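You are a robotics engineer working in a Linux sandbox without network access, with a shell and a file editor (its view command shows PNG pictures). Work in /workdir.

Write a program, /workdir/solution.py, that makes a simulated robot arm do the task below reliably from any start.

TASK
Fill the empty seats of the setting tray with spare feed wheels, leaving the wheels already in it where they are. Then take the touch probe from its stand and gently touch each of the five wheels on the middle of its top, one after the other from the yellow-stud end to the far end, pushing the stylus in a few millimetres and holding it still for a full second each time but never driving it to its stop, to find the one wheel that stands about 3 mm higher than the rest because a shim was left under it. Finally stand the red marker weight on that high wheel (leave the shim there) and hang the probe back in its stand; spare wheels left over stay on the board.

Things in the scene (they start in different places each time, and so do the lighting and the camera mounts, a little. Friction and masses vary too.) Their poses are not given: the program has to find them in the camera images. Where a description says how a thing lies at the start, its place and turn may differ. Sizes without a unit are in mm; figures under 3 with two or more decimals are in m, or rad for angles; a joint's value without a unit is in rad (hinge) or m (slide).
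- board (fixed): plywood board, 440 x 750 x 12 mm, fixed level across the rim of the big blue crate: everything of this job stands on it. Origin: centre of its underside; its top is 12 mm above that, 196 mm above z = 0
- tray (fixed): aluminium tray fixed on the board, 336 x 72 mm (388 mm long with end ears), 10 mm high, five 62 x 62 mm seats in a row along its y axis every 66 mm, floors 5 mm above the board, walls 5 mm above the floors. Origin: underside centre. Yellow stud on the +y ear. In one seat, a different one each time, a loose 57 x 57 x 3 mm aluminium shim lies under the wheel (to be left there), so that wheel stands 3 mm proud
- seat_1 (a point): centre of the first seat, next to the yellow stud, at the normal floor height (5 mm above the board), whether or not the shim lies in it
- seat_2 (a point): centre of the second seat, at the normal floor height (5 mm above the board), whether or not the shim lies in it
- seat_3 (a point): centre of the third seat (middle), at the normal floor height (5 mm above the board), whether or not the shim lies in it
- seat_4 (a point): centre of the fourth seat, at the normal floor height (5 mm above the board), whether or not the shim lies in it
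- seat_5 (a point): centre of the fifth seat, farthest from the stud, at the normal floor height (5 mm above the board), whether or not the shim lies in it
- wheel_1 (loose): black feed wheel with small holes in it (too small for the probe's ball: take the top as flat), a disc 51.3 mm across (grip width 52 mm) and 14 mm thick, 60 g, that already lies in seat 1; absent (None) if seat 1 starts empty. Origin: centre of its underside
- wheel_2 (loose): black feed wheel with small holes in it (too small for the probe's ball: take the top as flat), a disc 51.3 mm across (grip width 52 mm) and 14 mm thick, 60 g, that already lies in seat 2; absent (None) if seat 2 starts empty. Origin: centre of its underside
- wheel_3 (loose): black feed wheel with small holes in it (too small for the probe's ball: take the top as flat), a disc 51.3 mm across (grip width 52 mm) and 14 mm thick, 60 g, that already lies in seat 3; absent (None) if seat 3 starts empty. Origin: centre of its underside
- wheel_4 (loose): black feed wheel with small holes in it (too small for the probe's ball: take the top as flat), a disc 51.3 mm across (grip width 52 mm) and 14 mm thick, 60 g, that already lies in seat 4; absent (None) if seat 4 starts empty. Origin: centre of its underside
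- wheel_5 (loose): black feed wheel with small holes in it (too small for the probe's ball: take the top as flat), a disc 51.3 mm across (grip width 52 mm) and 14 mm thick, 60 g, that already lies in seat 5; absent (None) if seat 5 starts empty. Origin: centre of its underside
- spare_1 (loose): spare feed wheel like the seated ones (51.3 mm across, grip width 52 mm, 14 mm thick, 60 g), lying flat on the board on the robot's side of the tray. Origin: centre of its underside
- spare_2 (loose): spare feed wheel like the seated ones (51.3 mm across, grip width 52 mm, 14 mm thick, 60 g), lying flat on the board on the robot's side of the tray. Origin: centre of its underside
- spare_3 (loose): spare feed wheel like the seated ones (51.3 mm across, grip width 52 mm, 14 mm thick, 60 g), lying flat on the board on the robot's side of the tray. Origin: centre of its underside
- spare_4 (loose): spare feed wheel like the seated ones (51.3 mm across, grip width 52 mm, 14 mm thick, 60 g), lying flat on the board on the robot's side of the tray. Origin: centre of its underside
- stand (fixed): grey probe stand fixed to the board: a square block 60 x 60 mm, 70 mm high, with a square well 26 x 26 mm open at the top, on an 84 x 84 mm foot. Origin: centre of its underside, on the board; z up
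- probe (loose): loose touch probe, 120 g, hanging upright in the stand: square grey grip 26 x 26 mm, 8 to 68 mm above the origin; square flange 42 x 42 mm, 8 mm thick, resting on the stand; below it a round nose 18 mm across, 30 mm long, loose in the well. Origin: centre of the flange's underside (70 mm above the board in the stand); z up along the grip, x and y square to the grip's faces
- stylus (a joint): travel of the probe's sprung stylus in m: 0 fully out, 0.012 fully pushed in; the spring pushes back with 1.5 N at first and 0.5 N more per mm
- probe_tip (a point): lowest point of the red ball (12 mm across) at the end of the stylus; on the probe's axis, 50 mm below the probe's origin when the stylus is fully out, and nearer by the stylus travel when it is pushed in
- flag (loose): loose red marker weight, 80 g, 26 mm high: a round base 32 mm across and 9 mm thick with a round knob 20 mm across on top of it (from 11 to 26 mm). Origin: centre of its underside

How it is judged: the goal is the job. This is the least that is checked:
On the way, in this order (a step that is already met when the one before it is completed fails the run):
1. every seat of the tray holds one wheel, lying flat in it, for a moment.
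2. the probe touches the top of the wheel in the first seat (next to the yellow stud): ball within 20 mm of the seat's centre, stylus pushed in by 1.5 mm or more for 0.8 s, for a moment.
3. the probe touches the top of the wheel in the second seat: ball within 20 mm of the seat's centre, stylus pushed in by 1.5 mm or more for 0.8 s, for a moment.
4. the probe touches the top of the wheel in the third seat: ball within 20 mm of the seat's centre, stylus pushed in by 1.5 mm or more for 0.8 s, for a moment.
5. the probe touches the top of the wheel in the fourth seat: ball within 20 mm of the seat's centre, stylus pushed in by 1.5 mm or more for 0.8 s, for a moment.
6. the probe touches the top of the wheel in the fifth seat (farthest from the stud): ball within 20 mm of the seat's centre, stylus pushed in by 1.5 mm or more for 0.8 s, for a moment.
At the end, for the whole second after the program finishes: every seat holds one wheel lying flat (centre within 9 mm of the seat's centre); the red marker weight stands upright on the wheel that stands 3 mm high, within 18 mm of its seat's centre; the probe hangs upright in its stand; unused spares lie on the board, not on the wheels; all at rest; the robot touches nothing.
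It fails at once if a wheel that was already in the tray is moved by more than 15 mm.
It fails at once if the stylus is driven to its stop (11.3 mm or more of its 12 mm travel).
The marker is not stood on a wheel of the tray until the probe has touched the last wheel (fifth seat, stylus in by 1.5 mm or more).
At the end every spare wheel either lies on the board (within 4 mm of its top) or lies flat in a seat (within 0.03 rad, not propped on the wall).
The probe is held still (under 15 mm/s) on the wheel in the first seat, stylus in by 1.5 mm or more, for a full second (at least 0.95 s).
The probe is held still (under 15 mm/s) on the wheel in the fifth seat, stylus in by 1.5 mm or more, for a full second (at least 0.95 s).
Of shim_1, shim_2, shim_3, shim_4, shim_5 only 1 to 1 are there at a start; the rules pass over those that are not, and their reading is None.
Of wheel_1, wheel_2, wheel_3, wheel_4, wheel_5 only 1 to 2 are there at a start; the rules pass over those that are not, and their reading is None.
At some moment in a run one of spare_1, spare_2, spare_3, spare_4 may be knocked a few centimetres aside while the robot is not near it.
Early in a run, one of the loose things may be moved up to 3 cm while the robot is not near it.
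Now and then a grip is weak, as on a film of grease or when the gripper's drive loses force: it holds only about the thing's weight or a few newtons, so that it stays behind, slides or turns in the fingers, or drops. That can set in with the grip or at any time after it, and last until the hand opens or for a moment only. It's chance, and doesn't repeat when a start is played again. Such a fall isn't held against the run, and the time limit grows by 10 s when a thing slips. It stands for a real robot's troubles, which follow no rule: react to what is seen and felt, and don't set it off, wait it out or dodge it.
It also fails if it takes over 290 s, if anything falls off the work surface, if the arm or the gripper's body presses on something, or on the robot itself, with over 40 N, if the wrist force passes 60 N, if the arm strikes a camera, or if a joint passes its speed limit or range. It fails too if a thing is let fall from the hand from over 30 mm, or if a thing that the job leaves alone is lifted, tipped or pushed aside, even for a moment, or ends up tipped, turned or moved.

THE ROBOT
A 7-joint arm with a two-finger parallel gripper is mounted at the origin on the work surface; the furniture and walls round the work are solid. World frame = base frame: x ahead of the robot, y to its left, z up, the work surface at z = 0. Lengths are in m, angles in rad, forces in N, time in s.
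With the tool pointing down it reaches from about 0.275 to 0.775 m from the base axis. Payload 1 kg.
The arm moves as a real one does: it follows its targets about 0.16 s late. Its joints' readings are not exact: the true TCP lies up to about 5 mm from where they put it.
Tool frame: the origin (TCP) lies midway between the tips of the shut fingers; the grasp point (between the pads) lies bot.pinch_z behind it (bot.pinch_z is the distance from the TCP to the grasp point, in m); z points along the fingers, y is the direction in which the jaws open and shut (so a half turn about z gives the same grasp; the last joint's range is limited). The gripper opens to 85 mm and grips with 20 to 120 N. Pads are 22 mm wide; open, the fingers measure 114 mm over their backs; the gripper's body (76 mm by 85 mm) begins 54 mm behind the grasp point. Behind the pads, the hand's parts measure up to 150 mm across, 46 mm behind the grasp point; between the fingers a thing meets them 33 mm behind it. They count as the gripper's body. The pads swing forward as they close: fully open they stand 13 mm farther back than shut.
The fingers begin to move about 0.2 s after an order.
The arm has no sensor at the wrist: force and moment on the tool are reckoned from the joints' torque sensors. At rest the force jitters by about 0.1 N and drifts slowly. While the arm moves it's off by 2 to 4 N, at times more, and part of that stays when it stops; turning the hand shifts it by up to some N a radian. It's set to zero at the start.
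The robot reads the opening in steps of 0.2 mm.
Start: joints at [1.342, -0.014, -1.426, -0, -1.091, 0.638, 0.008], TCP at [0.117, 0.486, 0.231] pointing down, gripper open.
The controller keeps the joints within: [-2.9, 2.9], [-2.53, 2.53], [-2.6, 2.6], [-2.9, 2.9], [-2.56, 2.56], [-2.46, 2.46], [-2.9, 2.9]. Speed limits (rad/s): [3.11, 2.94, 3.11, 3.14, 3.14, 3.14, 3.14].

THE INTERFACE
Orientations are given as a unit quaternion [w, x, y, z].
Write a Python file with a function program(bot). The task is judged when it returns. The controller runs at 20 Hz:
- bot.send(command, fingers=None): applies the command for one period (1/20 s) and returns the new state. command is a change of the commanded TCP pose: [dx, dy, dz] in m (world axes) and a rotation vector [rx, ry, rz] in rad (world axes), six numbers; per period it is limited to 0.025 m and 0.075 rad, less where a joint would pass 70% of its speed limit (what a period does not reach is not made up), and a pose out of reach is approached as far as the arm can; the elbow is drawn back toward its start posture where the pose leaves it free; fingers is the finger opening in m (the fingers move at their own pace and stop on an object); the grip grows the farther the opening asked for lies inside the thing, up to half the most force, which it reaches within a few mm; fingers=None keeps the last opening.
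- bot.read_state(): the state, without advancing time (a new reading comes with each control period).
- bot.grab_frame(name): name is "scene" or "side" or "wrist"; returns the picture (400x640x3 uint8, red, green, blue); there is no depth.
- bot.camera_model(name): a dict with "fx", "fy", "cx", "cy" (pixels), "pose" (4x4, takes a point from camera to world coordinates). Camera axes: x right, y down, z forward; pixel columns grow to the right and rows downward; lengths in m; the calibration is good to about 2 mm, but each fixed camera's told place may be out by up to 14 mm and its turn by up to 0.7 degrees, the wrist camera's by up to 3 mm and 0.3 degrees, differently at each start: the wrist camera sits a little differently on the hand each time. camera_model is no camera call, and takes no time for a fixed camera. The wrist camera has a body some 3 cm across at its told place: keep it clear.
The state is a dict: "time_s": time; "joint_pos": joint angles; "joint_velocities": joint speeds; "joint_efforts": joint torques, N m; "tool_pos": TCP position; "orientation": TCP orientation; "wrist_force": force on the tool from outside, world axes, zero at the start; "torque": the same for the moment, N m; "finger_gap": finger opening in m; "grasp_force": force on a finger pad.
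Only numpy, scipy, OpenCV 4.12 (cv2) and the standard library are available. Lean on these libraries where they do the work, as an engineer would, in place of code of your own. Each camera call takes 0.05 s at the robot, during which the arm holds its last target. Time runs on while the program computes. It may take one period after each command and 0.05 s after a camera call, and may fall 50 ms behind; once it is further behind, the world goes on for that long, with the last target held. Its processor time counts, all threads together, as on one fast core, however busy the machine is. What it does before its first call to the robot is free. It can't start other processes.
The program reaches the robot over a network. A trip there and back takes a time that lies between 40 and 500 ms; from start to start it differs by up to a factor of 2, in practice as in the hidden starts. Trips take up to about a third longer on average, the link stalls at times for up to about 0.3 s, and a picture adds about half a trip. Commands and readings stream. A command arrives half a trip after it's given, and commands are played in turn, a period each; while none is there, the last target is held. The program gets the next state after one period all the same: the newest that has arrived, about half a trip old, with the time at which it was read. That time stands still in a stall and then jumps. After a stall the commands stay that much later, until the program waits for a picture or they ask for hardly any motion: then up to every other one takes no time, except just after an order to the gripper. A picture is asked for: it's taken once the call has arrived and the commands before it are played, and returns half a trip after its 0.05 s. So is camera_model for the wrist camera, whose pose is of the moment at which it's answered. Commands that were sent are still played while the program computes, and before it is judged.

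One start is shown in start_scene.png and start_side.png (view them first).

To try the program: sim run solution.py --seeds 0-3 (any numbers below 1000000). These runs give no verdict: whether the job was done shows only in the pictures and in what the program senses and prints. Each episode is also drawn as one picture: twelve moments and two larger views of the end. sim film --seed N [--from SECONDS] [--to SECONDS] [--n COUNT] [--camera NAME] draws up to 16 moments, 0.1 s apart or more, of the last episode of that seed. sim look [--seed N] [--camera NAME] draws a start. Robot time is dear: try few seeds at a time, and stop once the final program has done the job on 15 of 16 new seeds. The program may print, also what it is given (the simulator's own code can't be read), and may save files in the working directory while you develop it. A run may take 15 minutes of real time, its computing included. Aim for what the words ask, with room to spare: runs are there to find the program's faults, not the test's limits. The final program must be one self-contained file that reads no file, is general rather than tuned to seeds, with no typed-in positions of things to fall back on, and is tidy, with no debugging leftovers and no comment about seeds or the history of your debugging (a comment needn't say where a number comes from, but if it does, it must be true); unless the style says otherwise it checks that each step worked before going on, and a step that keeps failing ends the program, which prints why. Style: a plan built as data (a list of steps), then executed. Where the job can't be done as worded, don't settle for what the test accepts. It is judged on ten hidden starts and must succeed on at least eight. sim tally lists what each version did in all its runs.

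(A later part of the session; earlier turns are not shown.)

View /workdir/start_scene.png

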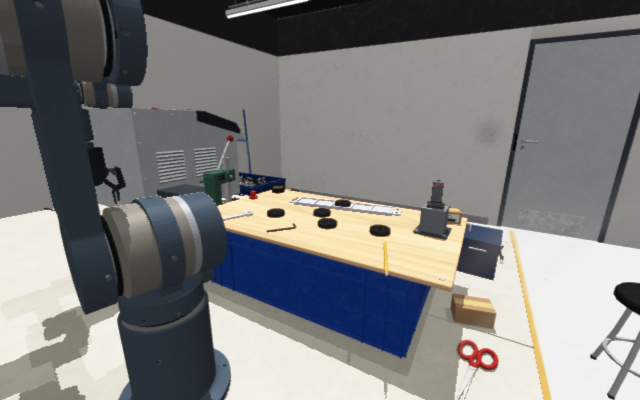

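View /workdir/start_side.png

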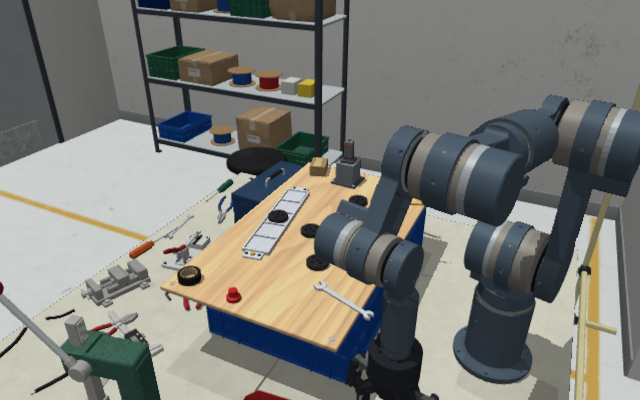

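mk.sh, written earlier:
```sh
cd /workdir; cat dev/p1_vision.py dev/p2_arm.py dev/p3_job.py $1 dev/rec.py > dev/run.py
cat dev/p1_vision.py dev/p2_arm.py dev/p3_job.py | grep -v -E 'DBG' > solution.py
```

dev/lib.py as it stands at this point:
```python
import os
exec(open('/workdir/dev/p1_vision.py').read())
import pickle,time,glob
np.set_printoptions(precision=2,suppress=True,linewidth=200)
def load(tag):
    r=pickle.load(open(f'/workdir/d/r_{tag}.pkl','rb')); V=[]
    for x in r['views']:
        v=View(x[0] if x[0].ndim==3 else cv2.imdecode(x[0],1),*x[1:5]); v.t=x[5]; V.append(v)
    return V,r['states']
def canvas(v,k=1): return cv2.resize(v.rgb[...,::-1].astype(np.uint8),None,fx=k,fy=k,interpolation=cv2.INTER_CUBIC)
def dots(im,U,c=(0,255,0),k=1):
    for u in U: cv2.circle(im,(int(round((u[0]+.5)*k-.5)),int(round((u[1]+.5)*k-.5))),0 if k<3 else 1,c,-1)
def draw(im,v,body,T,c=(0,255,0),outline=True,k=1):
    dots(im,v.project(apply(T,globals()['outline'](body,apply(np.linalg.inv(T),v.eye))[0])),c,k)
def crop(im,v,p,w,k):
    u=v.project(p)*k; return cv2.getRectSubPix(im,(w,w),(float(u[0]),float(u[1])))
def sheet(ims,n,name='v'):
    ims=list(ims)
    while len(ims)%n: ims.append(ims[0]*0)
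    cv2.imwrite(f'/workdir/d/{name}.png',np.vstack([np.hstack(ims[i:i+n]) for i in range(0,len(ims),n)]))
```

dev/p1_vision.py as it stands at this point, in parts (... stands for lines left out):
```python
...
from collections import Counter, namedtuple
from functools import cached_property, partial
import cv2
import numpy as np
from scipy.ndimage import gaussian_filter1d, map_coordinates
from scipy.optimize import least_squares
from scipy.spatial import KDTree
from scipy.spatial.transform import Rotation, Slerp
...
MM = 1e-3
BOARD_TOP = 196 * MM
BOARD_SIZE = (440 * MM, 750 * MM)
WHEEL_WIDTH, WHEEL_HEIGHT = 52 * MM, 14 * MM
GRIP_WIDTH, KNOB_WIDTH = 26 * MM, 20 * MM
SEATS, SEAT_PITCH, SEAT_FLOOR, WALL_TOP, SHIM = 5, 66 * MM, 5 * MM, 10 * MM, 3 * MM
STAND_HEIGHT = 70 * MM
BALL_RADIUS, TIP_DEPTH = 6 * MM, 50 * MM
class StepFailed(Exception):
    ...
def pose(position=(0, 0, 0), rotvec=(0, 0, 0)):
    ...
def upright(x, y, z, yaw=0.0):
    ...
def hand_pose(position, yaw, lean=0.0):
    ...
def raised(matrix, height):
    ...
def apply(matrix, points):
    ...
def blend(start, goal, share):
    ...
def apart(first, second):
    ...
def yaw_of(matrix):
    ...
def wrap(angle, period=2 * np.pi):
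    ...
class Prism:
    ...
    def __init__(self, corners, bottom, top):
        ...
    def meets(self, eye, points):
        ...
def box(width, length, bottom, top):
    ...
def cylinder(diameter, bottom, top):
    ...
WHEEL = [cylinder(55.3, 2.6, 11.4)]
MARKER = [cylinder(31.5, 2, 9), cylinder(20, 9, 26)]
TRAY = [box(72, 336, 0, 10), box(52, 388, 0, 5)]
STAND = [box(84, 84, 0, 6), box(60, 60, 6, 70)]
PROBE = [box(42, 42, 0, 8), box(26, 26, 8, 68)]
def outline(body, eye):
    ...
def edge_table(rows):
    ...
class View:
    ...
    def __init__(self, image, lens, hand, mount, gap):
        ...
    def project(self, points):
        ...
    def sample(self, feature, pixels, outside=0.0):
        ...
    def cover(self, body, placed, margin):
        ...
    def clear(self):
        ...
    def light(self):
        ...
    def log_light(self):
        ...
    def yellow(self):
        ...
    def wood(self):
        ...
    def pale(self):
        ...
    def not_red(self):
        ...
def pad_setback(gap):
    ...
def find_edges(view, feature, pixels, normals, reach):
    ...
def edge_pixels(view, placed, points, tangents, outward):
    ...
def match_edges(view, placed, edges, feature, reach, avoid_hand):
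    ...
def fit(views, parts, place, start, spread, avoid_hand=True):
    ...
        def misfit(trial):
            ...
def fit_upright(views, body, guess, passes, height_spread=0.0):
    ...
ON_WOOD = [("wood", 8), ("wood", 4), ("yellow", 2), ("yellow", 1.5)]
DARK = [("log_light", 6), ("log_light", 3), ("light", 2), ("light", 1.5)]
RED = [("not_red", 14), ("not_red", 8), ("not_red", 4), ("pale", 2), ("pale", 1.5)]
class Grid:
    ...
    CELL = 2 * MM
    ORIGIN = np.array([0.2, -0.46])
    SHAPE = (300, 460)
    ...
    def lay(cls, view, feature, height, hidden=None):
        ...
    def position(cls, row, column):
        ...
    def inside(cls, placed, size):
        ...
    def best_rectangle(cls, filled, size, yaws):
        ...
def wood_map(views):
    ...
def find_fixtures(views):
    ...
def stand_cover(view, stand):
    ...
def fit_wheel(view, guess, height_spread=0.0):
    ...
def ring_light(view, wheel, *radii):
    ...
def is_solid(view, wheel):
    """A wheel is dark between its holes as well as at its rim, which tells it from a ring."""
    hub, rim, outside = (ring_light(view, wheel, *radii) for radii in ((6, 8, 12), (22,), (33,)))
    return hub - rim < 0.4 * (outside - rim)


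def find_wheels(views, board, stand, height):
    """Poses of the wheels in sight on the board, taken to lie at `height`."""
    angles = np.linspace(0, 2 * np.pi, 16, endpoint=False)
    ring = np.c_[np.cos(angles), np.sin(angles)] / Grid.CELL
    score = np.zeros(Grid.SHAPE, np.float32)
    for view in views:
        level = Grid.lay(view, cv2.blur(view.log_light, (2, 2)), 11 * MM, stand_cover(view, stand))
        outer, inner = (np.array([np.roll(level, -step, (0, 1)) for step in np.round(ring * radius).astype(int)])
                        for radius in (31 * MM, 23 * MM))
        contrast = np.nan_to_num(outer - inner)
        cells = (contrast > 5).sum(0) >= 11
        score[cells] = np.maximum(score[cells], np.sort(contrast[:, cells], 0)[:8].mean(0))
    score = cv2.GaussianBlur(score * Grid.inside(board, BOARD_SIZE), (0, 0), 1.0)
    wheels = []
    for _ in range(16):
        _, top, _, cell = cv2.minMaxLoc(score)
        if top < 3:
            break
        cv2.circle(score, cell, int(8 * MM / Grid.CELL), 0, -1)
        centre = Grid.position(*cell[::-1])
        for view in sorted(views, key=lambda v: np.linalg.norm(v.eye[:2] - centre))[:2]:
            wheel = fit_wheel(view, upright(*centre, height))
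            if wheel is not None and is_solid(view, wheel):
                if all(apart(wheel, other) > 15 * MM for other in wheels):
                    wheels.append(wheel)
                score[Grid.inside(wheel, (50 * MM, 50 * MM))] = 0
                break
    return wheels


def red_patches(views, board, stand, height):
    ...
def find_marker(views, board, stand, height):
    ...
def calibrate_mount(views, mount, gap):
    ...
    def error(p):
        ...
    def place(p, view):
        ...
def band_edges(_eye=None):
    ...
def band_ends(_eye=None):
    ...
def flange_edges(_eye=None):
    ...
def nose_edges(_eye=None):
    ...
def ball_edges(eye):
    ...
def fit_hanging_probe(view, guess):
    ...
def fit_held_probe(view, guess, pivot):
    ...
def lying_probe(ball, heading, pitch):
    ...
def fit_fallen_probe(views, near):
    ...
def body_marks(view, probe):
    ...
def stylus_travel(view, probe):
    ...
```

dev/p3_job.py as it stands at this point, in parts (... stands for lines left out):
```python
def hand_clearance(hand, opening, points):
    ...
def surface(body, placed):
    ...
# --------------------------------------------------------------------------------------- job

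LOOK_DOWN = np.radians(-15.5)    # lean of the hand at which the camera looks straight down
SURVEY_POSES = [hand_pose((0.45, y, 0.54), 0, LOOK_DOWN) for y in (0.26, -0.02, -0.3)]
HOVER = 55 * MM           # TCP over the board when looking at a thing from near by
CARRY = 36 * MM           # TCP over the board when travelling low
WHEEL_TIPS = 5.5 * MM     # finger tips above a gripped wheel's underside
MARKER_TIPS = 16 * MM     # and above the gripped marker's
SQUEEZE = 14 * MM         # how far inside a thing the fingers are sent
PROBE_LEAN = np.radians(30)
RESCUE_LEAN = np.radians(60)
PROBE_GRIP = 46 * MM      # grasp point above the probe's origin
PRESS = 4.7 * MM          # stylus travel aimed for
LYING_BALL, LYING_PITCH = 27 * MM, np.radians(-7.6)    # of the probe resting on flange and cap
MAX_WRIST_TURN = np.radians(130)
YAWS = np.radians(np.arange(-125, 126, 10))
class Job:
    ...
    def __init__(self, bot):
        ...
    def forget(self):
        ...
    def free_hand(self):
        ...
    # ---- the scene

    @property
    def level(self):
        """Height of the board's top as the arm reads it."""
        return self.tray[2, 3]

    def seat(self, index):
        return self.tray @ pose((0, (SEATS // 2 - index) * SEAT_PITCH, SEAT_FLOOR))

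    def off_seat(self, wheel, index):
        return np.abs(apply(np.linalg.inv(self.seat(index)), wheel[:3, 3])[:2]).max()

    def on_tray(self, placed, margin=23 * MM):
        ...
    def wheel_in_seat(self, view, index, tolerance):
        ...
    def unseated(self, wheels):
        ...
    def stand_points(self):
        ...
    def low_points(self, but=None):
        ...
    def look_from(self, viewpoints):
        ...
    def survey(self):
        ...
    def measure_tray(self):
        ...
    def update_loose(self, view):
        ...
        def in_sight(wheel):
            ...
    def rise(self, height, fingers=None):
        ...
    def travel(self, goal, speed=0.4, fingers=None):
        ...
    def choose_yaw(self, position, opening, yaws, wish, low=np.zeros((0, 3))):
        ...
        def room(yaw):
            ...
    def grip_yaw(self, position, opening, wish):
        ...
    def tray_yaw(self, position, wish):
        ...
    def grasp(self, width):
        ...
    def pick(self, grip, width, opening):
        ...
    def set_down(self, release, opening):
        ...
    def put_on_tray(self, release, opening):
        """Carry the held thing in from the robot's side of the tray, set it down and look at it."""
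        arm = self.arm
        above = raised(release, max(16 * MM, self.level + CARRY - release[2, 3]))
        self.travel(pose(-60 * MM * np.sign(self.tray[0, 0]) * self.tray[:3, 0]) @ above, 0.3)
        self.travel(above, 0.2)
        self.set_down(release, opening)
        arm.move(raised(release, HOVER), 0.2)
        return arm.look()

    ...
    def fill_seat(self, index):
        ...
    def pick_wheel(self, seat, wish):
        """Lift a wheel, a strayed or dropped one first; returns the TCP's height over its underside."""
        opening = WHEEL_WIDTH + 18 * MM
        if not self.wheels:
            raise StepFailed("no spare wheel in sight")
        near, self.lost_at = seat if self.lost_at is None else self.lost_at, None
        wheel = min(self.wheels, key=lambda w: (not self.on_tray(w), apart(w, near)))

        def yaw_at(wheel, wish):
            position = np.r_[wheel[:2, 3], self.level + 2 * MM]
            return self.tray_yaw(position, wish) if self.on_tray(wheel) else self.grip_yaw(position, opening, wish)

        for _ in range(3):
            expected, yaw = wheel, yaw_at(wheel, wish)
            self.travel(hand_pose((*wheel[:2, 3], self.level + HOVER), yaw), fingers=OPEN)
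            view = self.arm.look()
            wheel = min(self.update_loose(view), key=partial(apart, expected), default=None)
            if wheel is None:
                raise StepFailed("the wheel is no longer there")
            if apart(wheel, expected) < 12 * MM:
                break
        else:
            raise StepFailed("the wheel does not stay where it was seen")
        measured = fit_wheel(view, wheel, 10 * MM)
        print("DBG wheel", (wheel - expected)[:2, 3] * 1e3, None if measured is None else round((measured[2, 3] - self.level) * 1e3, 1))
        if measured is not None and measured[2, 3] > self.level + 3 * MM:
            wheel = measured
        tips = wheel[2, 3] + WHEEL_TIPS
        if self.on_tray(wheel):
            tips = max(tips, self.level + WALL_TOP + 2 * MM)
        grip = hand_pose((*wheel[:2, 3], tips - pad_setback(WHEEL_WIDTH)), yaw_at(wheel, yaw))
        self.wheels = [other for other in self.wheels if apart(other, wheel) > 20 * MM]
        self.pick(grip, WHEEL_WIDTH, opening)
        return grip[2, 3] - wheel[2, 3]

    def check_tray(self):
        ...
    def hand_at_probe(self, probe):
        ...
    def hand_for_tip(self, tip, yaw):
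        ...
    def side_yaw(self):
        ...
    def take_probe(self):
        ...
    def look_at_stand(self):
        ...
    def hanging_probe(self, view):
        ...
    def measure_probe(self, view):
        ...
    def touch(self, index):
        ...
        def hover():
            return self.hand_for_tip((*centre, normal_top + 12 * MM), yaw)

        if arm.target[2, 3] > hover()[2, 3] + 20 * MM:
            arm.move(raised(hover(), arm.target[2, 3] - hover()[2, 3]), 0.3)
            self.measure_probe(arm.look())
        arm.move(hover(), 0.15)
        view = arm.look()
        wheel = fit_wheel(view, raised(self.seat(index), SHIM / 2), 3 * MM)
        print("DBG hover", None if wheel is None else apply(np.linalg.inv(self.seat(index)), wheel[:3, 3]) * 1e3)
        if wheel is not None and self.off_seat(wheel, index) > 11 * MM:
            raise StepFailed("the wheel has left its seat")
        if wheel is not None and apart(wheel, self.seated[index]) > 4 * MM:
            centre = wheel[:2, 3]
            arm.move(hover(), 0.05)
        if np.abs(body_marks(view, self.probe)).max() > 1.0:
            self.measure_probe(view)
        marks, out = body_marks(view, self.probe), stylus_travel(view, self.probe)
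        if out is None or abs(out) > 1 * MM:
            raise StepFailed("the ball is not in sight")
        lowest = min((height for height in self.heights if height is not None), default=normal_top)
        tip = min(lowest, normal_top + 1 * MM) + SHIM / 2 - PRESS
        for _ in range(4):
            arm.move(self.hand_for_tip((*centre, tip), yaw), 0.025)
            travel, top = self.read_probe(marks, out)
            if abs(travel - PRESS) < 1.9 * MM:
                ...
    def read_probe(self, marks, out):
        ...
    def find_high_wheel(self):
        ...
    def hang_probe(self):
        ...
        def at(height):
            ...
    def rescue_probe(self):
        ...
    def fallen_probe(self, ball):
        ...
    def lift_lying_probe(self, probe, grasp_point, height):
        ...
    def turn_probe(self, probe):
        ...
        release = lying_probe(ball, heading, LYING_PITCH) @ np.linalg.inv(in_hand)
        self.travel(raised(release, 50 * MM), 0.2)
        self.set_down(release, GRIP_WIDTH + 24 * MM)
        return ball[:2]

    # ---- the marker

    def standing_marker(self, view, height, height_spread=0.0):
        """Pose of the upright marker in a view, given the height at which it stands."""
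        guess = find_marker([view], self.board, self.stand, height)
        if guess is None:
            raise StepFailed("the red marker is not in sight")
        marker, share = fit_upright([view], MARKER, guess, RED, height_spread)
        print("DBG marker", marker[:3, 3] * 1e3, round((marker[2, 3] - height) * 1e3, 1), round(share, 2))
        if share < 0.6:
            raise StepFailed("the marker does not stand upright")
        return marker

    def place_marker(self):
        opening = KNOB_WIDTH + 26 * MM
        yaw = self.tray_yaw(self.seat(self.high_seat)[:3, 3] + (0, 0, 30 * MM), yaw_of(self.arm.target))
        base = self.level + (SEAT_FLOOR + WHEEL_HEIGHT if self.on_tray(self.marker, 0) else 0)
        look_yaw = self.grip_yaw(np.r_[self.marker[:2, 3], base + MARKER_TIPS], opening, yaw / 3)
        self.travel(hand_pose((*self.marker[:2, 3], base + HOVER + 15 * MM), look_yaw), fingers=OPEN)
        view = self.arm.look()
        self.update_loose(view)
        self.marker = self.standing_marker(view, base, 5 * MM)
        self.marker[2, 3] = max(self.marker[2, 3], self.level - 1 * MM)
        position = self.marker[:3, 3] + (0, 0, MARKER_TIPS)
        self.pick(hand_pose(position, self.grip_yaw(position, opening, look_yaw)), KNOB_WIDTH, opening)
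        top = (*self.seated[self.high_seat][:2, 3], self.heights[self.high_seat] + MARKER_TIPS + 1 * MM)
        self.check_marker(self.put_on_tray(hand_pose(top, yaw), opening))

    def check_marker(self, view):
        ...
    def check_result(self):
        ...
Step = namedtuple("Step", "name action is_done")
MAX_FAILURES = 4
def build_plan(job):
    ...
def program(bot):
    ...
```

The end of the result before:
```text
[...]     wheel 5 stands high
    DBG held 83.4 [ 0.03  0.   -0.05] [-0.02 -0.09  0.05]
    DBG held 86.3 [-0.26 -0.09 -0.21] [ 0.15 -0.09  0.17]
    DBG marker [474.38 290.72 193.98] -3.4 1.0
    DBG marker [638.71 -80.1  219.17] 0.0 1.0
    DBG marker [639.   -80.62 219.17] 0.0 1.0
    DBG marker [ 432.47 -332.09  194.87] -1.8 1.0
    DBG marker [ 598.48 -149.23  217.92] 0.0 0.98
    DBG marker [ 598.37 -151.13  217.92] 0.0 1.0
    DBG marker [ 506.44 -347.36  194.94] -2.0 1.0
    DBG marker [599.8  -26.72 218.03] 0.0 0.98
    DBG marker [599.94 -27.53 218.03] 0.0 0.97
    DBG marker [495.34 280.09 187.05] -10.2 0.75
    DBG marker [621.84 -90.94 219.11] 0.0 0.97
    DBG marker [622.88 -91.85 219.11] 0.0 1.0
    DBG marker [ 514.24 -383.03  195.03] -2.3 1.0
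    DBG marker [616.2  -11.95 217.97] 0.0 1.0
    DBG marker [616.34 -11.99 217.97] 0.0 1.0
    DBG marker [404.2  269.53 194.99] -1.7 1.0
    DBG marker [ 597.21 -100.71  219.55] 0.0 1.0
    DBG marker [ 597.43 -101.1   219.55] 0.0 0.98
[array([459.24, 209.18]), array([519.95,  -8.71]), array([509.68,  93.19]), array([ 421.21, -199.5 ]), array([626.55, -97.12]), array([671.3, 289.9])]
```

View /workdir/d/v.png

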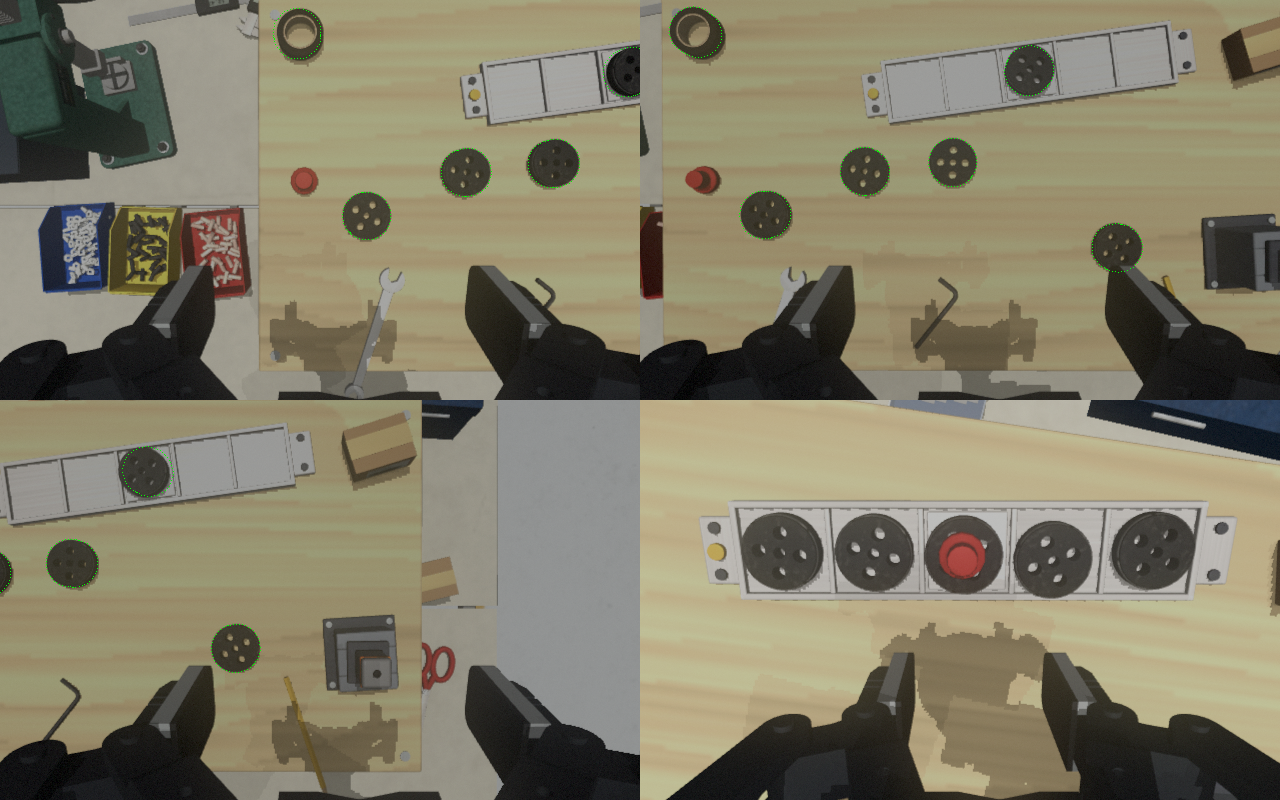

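```bash
cd /workdir; python3 - <<'E'
s=open('dev/p1_vision.py').read()
a=s.index("        for view in sorted(views, key");b=s.index("    return wheels")
s=s[:a]+'''        for view in sorted(views, key=lambda v: np.linalg.norm(v.eye[:2] - centre))[:2]:
            wheel = fit_wheel(view, upright(*centre, height))
            if wheel is not None:
                if is_solid(view, wheel) and all(apart(wheel, other) > 15 * MM for other in wheels):
                    wheels.append(wheel)
                score[Grid.inside(wheel, (50 * MM, 50 * MM))] = 0
                break
'''+s[b:]
s=s.replace("hub - rim < 0.4 *","hub - rim < 0.3 *")
open('dev/p1_vision.py','w').write(s)
s=open('dev/p3_job.py').read()
s=s.replace('''        wheel = min(self.wheels, key=lambda w: (not self.on_tray(w), apart(w, near)))
''','''        wheel = min(self.wheels, key=lambda w: (not self.on_tray(w), (w - self.tray)[:3, 3] @ self.outward > 0,
                                                apart(w, near)))
''')
s=s.replace("pose(-60 * MM * np.sign(self.tray[0, 0]) * self.tray[:3, 0])","pose(-60 * MM * self.outward)")
s=s.replace('''    def seat(self''','''    @property
    def outward(self):
        """The direction across the tray, away from the robot."""
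        return np.sign(self.tray[0, 0]) * self.tray[:3, 0]

    def seat(self''')
s=s.replace("if abs(travel - PRESS) < 1.9 * MM:","if PRESS - 1 * MM < travel < PRESS + 2 * MM:")
a=s.index("    def standing_marker");b=s.index("    def place_marker")
s=s[:a]+'''    def standing_marker(self, view, height):
        """Pose of the upright marker in a view; it stands at `height`, unless that does not fit."""
        guess = find_marker([view], self.board, self.stand, height)
        if guess is None:
            raise StepFailed("the red marker is not in sight")
        for height_spread, needed in ((0, 0.65), (5 * MM, 0.6)):
            marker, share = fit_upright([view], MARKER, guess, RED, height_spread)
            print("DBG marker", marker[:3, 3] * 1e3, round((marker[2, 3] - height) * 1e3, 1), round(share, 2))
            if share > needed:
                return marker
        raise StepFailed("the marker does not stand upright")

'''+s[b:]
s=s.replace("self.standing_marker(view, base, 5 * MM)","self.standing_marker(view, base)").replace("MARKER_TIPS = 16 * MM ","MARKER_TIPS = 15 * MM ")
open('dev/p3_job.py','w').write(s)
E
python3 - <<'E'
exec(open('dev/lib.py').read())
for tag in (13629,4094,3817,22616,10296,4444,20700,2793,4223,3659,21438):
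    V,S=load(tag)
    b,tr,st,_=find_fixtures(V[3:6]);W=find_wheels(V[3:6],b,st,.1968)
    r=[]
    for w in W+[upright(.6713,.2899,.1968)]:
        v=min(V[3:6],key=lambda v:np.linalg.norm(v.eye[:2]-w[:2,3]));h,ri,o=(ring_light(v,w,*x) for x in ((6,8,12),(22,),(33,)));r.append((h-ri)/(o-ri))
    print(tag,len(W),np.array(r))
V,S=load(13629);b,tr,st,_=find_fixtures(V[3:6])
v=[v for v in V if 120<v.t<130 and abs(v.hand[2,3]-.267)<.004][0]
m,sh=fit_upright([v],MARKER,find_marker([v],b,st,.197),RED);print(m[:3,3],sh)
im=canvas(v,3);draw(im,v,MARKER,m,k=3);sheet([crop(im,v,m[:3,3],400,3)],1)
E
cat > dev/drop2.py <<'E'


_init=Job.__init__
def _i(self,bot):
    _init(self,bot); job=self
    tag=int(abs(bot.camera_model('side')['pose'][0][3])*1e6)%100000
    rng=np.random.default_rng(tag); st={'n':0,'w':0,'m':0,'f':0}
    offs=[rng.uniform(0.006,0.02),rng.uniform(0.025,0.055)]; md=rng.uniform(0.03,0.12)
    class B:
        def __getattr__(s,k): return getattr(bot,k)
        def send(s,c,f=None):
            a=job.arm
            if st['n']==0 and a.held_gap is not None and job.probe is None and job.picked_at is not None and apart(a.target,job.picked_at)>0.02:
                x=abs((a.target-job.tray)[:3,3]@job.outward)
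                if a.held_gap>0.04 and st['w']<2 and sum(w is None for w in job.seated)==2-st['w'] and x<offs[st['w']]:
                    st.update(n=1,w=st['w']+1,f=0.052); print('DROP wheel',a.time,x)
                if a.held_gap<0.022 and st['m']==0 and apart(a.target,job.seat(job.high_seat))<md:
                    st.update(n=1,m=1,f=0.02); print('DROP marker',a.time,md)
            if 0<st['n']:
                f=st['f']+0.005 if st['n']<4 else st['f']-0.014; st['n']=(st['n']+1)%5
            return bot.send(c,f)
    self.arm.bot=B()
Job.__init__=_i
E
sh dev/mk.sh dev/drop2.py; sim run dev/run.py --seeds 12-15 > d/log2.txt; grep -v -E "DBG (touch|grasp|read|hover|held|stand|probe|misfits|hang)|wheel [1-5]: top" d/log2.txt
```

View /workdir/d/v.png

```text
13629 5 [ 0.    0.   -0.01  0.   -0.    0.79]
4094 5 [0.02 0.03 0.01 0.01 0.03 0.96]
3817 6 [0.03 0.02 0.04 0.02 0.01 0.02 0.93]
22616 5 [0.02 0.05 0.02 0.01 0.02 0.99]
10296 6 [ 0.01  0.01  0.02 -0.01  0.01  0.05  1.01]
4444 5 [0.02 0.02 0.03 0.01 0.01 0.59]
20700 6 [0.04 0.02 0.02 0.01 0.02 0.02 0.96]
2793 5 [ 0.05  0.01  0.01  0.01 -0.01  1.02]
4223 6 [ 0.01  0.01  0.02  0.02 -0.03  0.03  1.  ]
3659 5 [-0.19  0.01  0.02  0.01  0.02  1.  ]
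21438 5 [0.02 0.05 0.04 0.01 0.01 0.69]
[0.5  0.28 0.2 ] 0.95
seed 12: ran (200.23 s, 3.43 s of it while the program computed)
  peaks (forces smoothed over 0.04 s; joint_speed as a share of its limit): {'wrist_N': 28.03, 'joint_speed': 0.54}
  printed:
    tag 16450
    DBG tray 11.4 [637.59  21.26 196.65] 0.88 [1.9, None, None, None, 2.3] 4
    DBG wheel [-0.53  0.15] 1.1
    DBG release 20.5 1.9 [0.24 0.43 3.15] [-2.4   0.09 17.25] 62.3 47.4
    DBG seated 1 [-0.04 -0.64]
    fill seat 3: the wheel is no longer there (at 24 s)
    DBG tray 34.6 [637.58  21.28 196.72] 0.88 [1.9, 0.6, None, None, 2.2] 3
    DBG wheel [-0.61 -0.04] 1.1
    DROP wheel 41.1833 0.010954169797145053
    fill seat 3: it fell out of the fingers (at 42 s)
    DBG tray 53.2 [637.58  21.28 196.67] 0.88 [1.8, 0.6, None, None, 2.3] 3
    DBG wheel [-3.33 -1.4 ] 5.8
    DBG release 62.7 1.9 [0.06 0.32 1.29] [ 0.21 -0.59 -1.12] 61.9 48.4
    DBG seated 2 [ 0.07 -0.33]
    DBG wheel [-0.9  -1.32] 1.3
    DROP wheel 70.6583 0.03407963936889555
    fill seat 4: it fell out of the fingers (at 71 s)
    DBG tray 81.9 [637.57  21.27 196.68] 0.87 [1.8, 0.6, 0.5, 3.1, 2.3] 1
    DBG tray 82.3 [637.56  20.59 196.98] 0.87 [1.9, 0.6, 0.5, 3.1, 2.3] 1
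    take the probe: it fell out of the fingers (at 92 s)
    DBG tray 116.6 [637.63  21.3  196.87] 0.88 [1.7, 0.6, 0.5, 3.0, 2.2] 1
    DBG tray 117.1 [637.61  21.37 196.96] 0.88 [1.9, 0.6, 0.5, 3.1, 2.3] 1
    wheel 5 stands high
    DBG marker [ 514.03 -244.97  196.96] 0.0 1.0
    DROP marker 172.3583 0.10502256126184677
    mark the high wheel: it fell out of the fingers (at 173 s)
    DBG tray 184.2 [637.58  21.28 196.68] 0.88 [1.9, 0.6, 0.3, 3.4, 2.7] 1
    DBG tray 184.7 [637.58  20.69 197.02] 0.88 [1.9, 0.7, 0.3, 3.4, 2.7] 1
    DBG marker [ 542.55 -151.04  197.02] 0.0 1.0
    DBG release 193.7 2.2 [0.04 0.37 1.17] [-1.69 -1.21  0.92] 58.6 17.4
    DBG marker [ 614.86 -112.54  217.82] 0.0 1.0
    DBG tray 198.1 [637.83  20.66 197.12] 0.88 [2.0, 0.7, 0.3, 3.4, 2.7] 1
    DBG marker [ 615.22 -112.69  217.82] 0.0 1.0
    done at 198 s
seed 13: ran (163.7 s, 4.11 s of it while the program computed)
  peaks (forces smoothed over 0.04 s; joint_speed as a share of its limit): {'wrist_N': 14.6, 'joint_speed': 0.51}
  printed:
    tag 23415
    DBG tray 11.9 [632.36  36.04 196.89] 0.88 [2.4, None, None, None, 1.3] 4
    DBG wheel [-2.04  0.04] 0.9
    DBG release 21.6 2.1 [0.07 0.32 1.23] [-1.68  0.29  2.34] 61.8 48.4
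    DBG seated 1 [ 0.21 -0.6 ]
    DBG wheel [-1.87  0.92] 1.1
    DROP wheel 29.4583 0.01803155522163781
    fill seat 3: it fell out of the fingers (at 30 s)
    DBG tray 41.7 [632.38  36.47 197.03] 0.87 [2.3, 1.6, 4.4, None, 1.4] 2
    DBG wheel [-2.33  1.68] 0.9
    DROP wheel 48.9667 0.034079639368895624
    fill seat 4: it fell out of the fingers (at 50 s)
    DBG tray 61.3 [632.37  36.09 196.85] 0.88 [2.4, 1.6, 4.3, 0.5, 1.3] 1
    DBG tray 61.8 [632.32  36.26 197.2 ] 0.87 [2.3, 1.6, 4.3, 0.4, 1.3] 1
    wheel 5 stands high
    DBG marker [ 427.25 -316.11  197.2 ] 0.0 1.0
    DROP marker 119.8583 0.08187634479215086
    mark the high wheel: it fell out of the fingers (at 120 s)
    DBG tray 132.1 [632.35  36.32 196.95] 0.88 [2.0, 1.4, 4.5, 1.4, 1.6] 1
    DBG tray 132.7 [632.36  36.31 197.21] 0.88 [2.0, 1.5, 4.4, 1.5, 1.7] 1
    DBG marker [512.26 -98.9  197.21] 0.0 0.35
    DBG marker [513.44 -96.23 206.48] 9.3 0.28
    mark the high wheel: the marker does not stand upright (at 135 s)
    DBG tray 145.4 [632.36  36.09 196.83] 0.88 [2.1, 1.4, 4.5, 1.5, 1.6] 1
    DBG tray 145.9 [632.35  36.28 197.23] 0.88 [2.0, 1.5, 4.5, 1.5, 1.7] 1
    DBG marker [511.35 -96.32 197.23] 0.0 0.38
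    DBG marker [514.15 -98.24 210.11] 12.9 0.28
    mark the high wheel: the marker does not stand upright (at 148 s)
    DBG tray 158.6 [632.36  36.13 196.83] 0.88 [2.0, 1.4, 4.5, 1.5, 1.6] 1
    DBG tray 159.2 [632.34  36.27 197.2 ] 0.88 [2.0, 1.5, 4.5, 1.5, 1.7] 1
    DBG marker [511.28 -96.31 197.2 ] 0.0 0.35
    DBG marker [513.78 -97.25 208.42] 11.2 0.25
    mark the high wheel: the marker does not stand upright (at 161 s)
    stopping: failed 4 times to mark the high wheel
seed 14: ran (68.42 s, 2.36 s of it while the program computed)
  peaks (forces smoothed over 0.04 s; joint_speed as a share of its limit): {'wrist_N': 15.57, 'joint_speed': 0.57}
  printed:
    tag 28086
    DBG tray 10.2 [577.31 -98.47 196.48] 0.88 [None, 1.6, 2.1, None, None] 4
    DBG wheel [-1.1  -0.03] 1.5
    DBG release 18.9 1.7 [0.79 0.36 5.06] [-2.75 -1.08 13.68] 63.5 48.2
    DBG seated 0 [1.31 0.92]
    DBG wheel [ 0.09 -0.77] 2.1
    DROP wheel 26.4417 0.005229151014275046
    fill seat 4: it fell out of the fingers (at 27 s)
    DBG tray 37.5 [577.31 -98.63 196.66] 0.88 [1.8, 1.6, 2.1, None, None] 3
    fill seat 4: the wheel is no longer there (at 40 s)
    DBG tray 50.9 [577.27 -98.57 196.69] 0.88 [6.7, 1.6, 2.2, None, None] 3
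    fill seat 4: the wheel is no longer there (at 54 s)
    DBG tray 64.1 [577.29 -98.59 196.7 ] 0.88 [6.7, 1.5, 2.2, None, None] 3
    fill seat 4: the wheel is no longer there (at 67 s)
    stopping: failed 4 times to fill seat 4
seed 15: ran (152.02 s, 3.08 s of it while the program computed)
  peaks (forces smoothed over 0.04 s; joint_speed as a share of its limit): {'wrist_N': 13.77, 'joint_speed': 0.43}
  printed:
    tag 28306
    DBG tray 11.1 [623.79  17.84 196.87] 0.89 [1.2, None, 2.0, None, None] 4
    DBG wheel [0.88 0.18] 1.4
    DBG release 20.9 2.2 [0.07 0.32 1.16] [ 0.96 -1.16  0.3 ] 61.9 48.6
    DBG seated 1 [ 0.36 -0.45]
    DBG wheel [ 0.35 -0.05] 1.5
    DROP wheel 28.6833 0.01803155522163786
    fill seat 4: it fell out of the fingers (at 29 s)
    DBG tray 41.4 [623.79  17.78 196.9 ] 0.88 [1.2, 0.2, 2.1, 4.5, None] 2
    DBG wheel [1.42 0.52] 1.1
    DROP wheel 48.8 0.025920360631104433
    fill seat 5: it fell out of the fingers (at 49 s)
    DBG tray 61.6 [623.77  17.78 196.9 ] 0.88 [1.2, 0.2, 2.1, 4.4, 2.2] 1
    DBG tray 62.0 [623.7   17.51 197.03] 0.88 [1.3, 0.2, 2.0, 4.5, 2.2] 1
    wheel 3 stands high
    DBG marker [ 442.66 -358.52  197.03] 0.0 0.88
    DROP marker 122.125 0.10935626505125001
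    mark the high wheel: it fell out of the fingers (at 123 s)
    DBG tray 134.8 [623.74  17.78 197.03] 0.88 [1.0, 1.0, 1.5, 4.3, 3.1] 1
    DBG tray 135.4 [623.73  17.66 196.96] 0.88 [1.1, 1.1, 1.6, 4.3, 3.2] 1
    DBG marker [542.2  -16.22 196.96] 0.0 1.0
    DBG release 145.2 2.4 [0.06 0.32 1.17] [-3.01 -0.19  1.34] 58.6 17.4
    DBG marker [622.19  17.27 218.21] 0.0 1.0
    DBG tray 149.9 [624.22  17.66 197.46] 0.88 [0.9, 1.2, 1.6, 4.2, 3.1] 1
    DBG marker [621.94  17.3  218.21] 0.0 1.0
    done at 150 s
seed 12 drawn, picture: /workdir/pics/film_41_12.png
seed 13 drawn, picture: /workdir/pics/film_41_13.png
seed 14 drawn, picture: /workdir/pics/film_41_14.png
seed 15 drawn, picture: /workdir/pics/film_41_15.png
4 run
```

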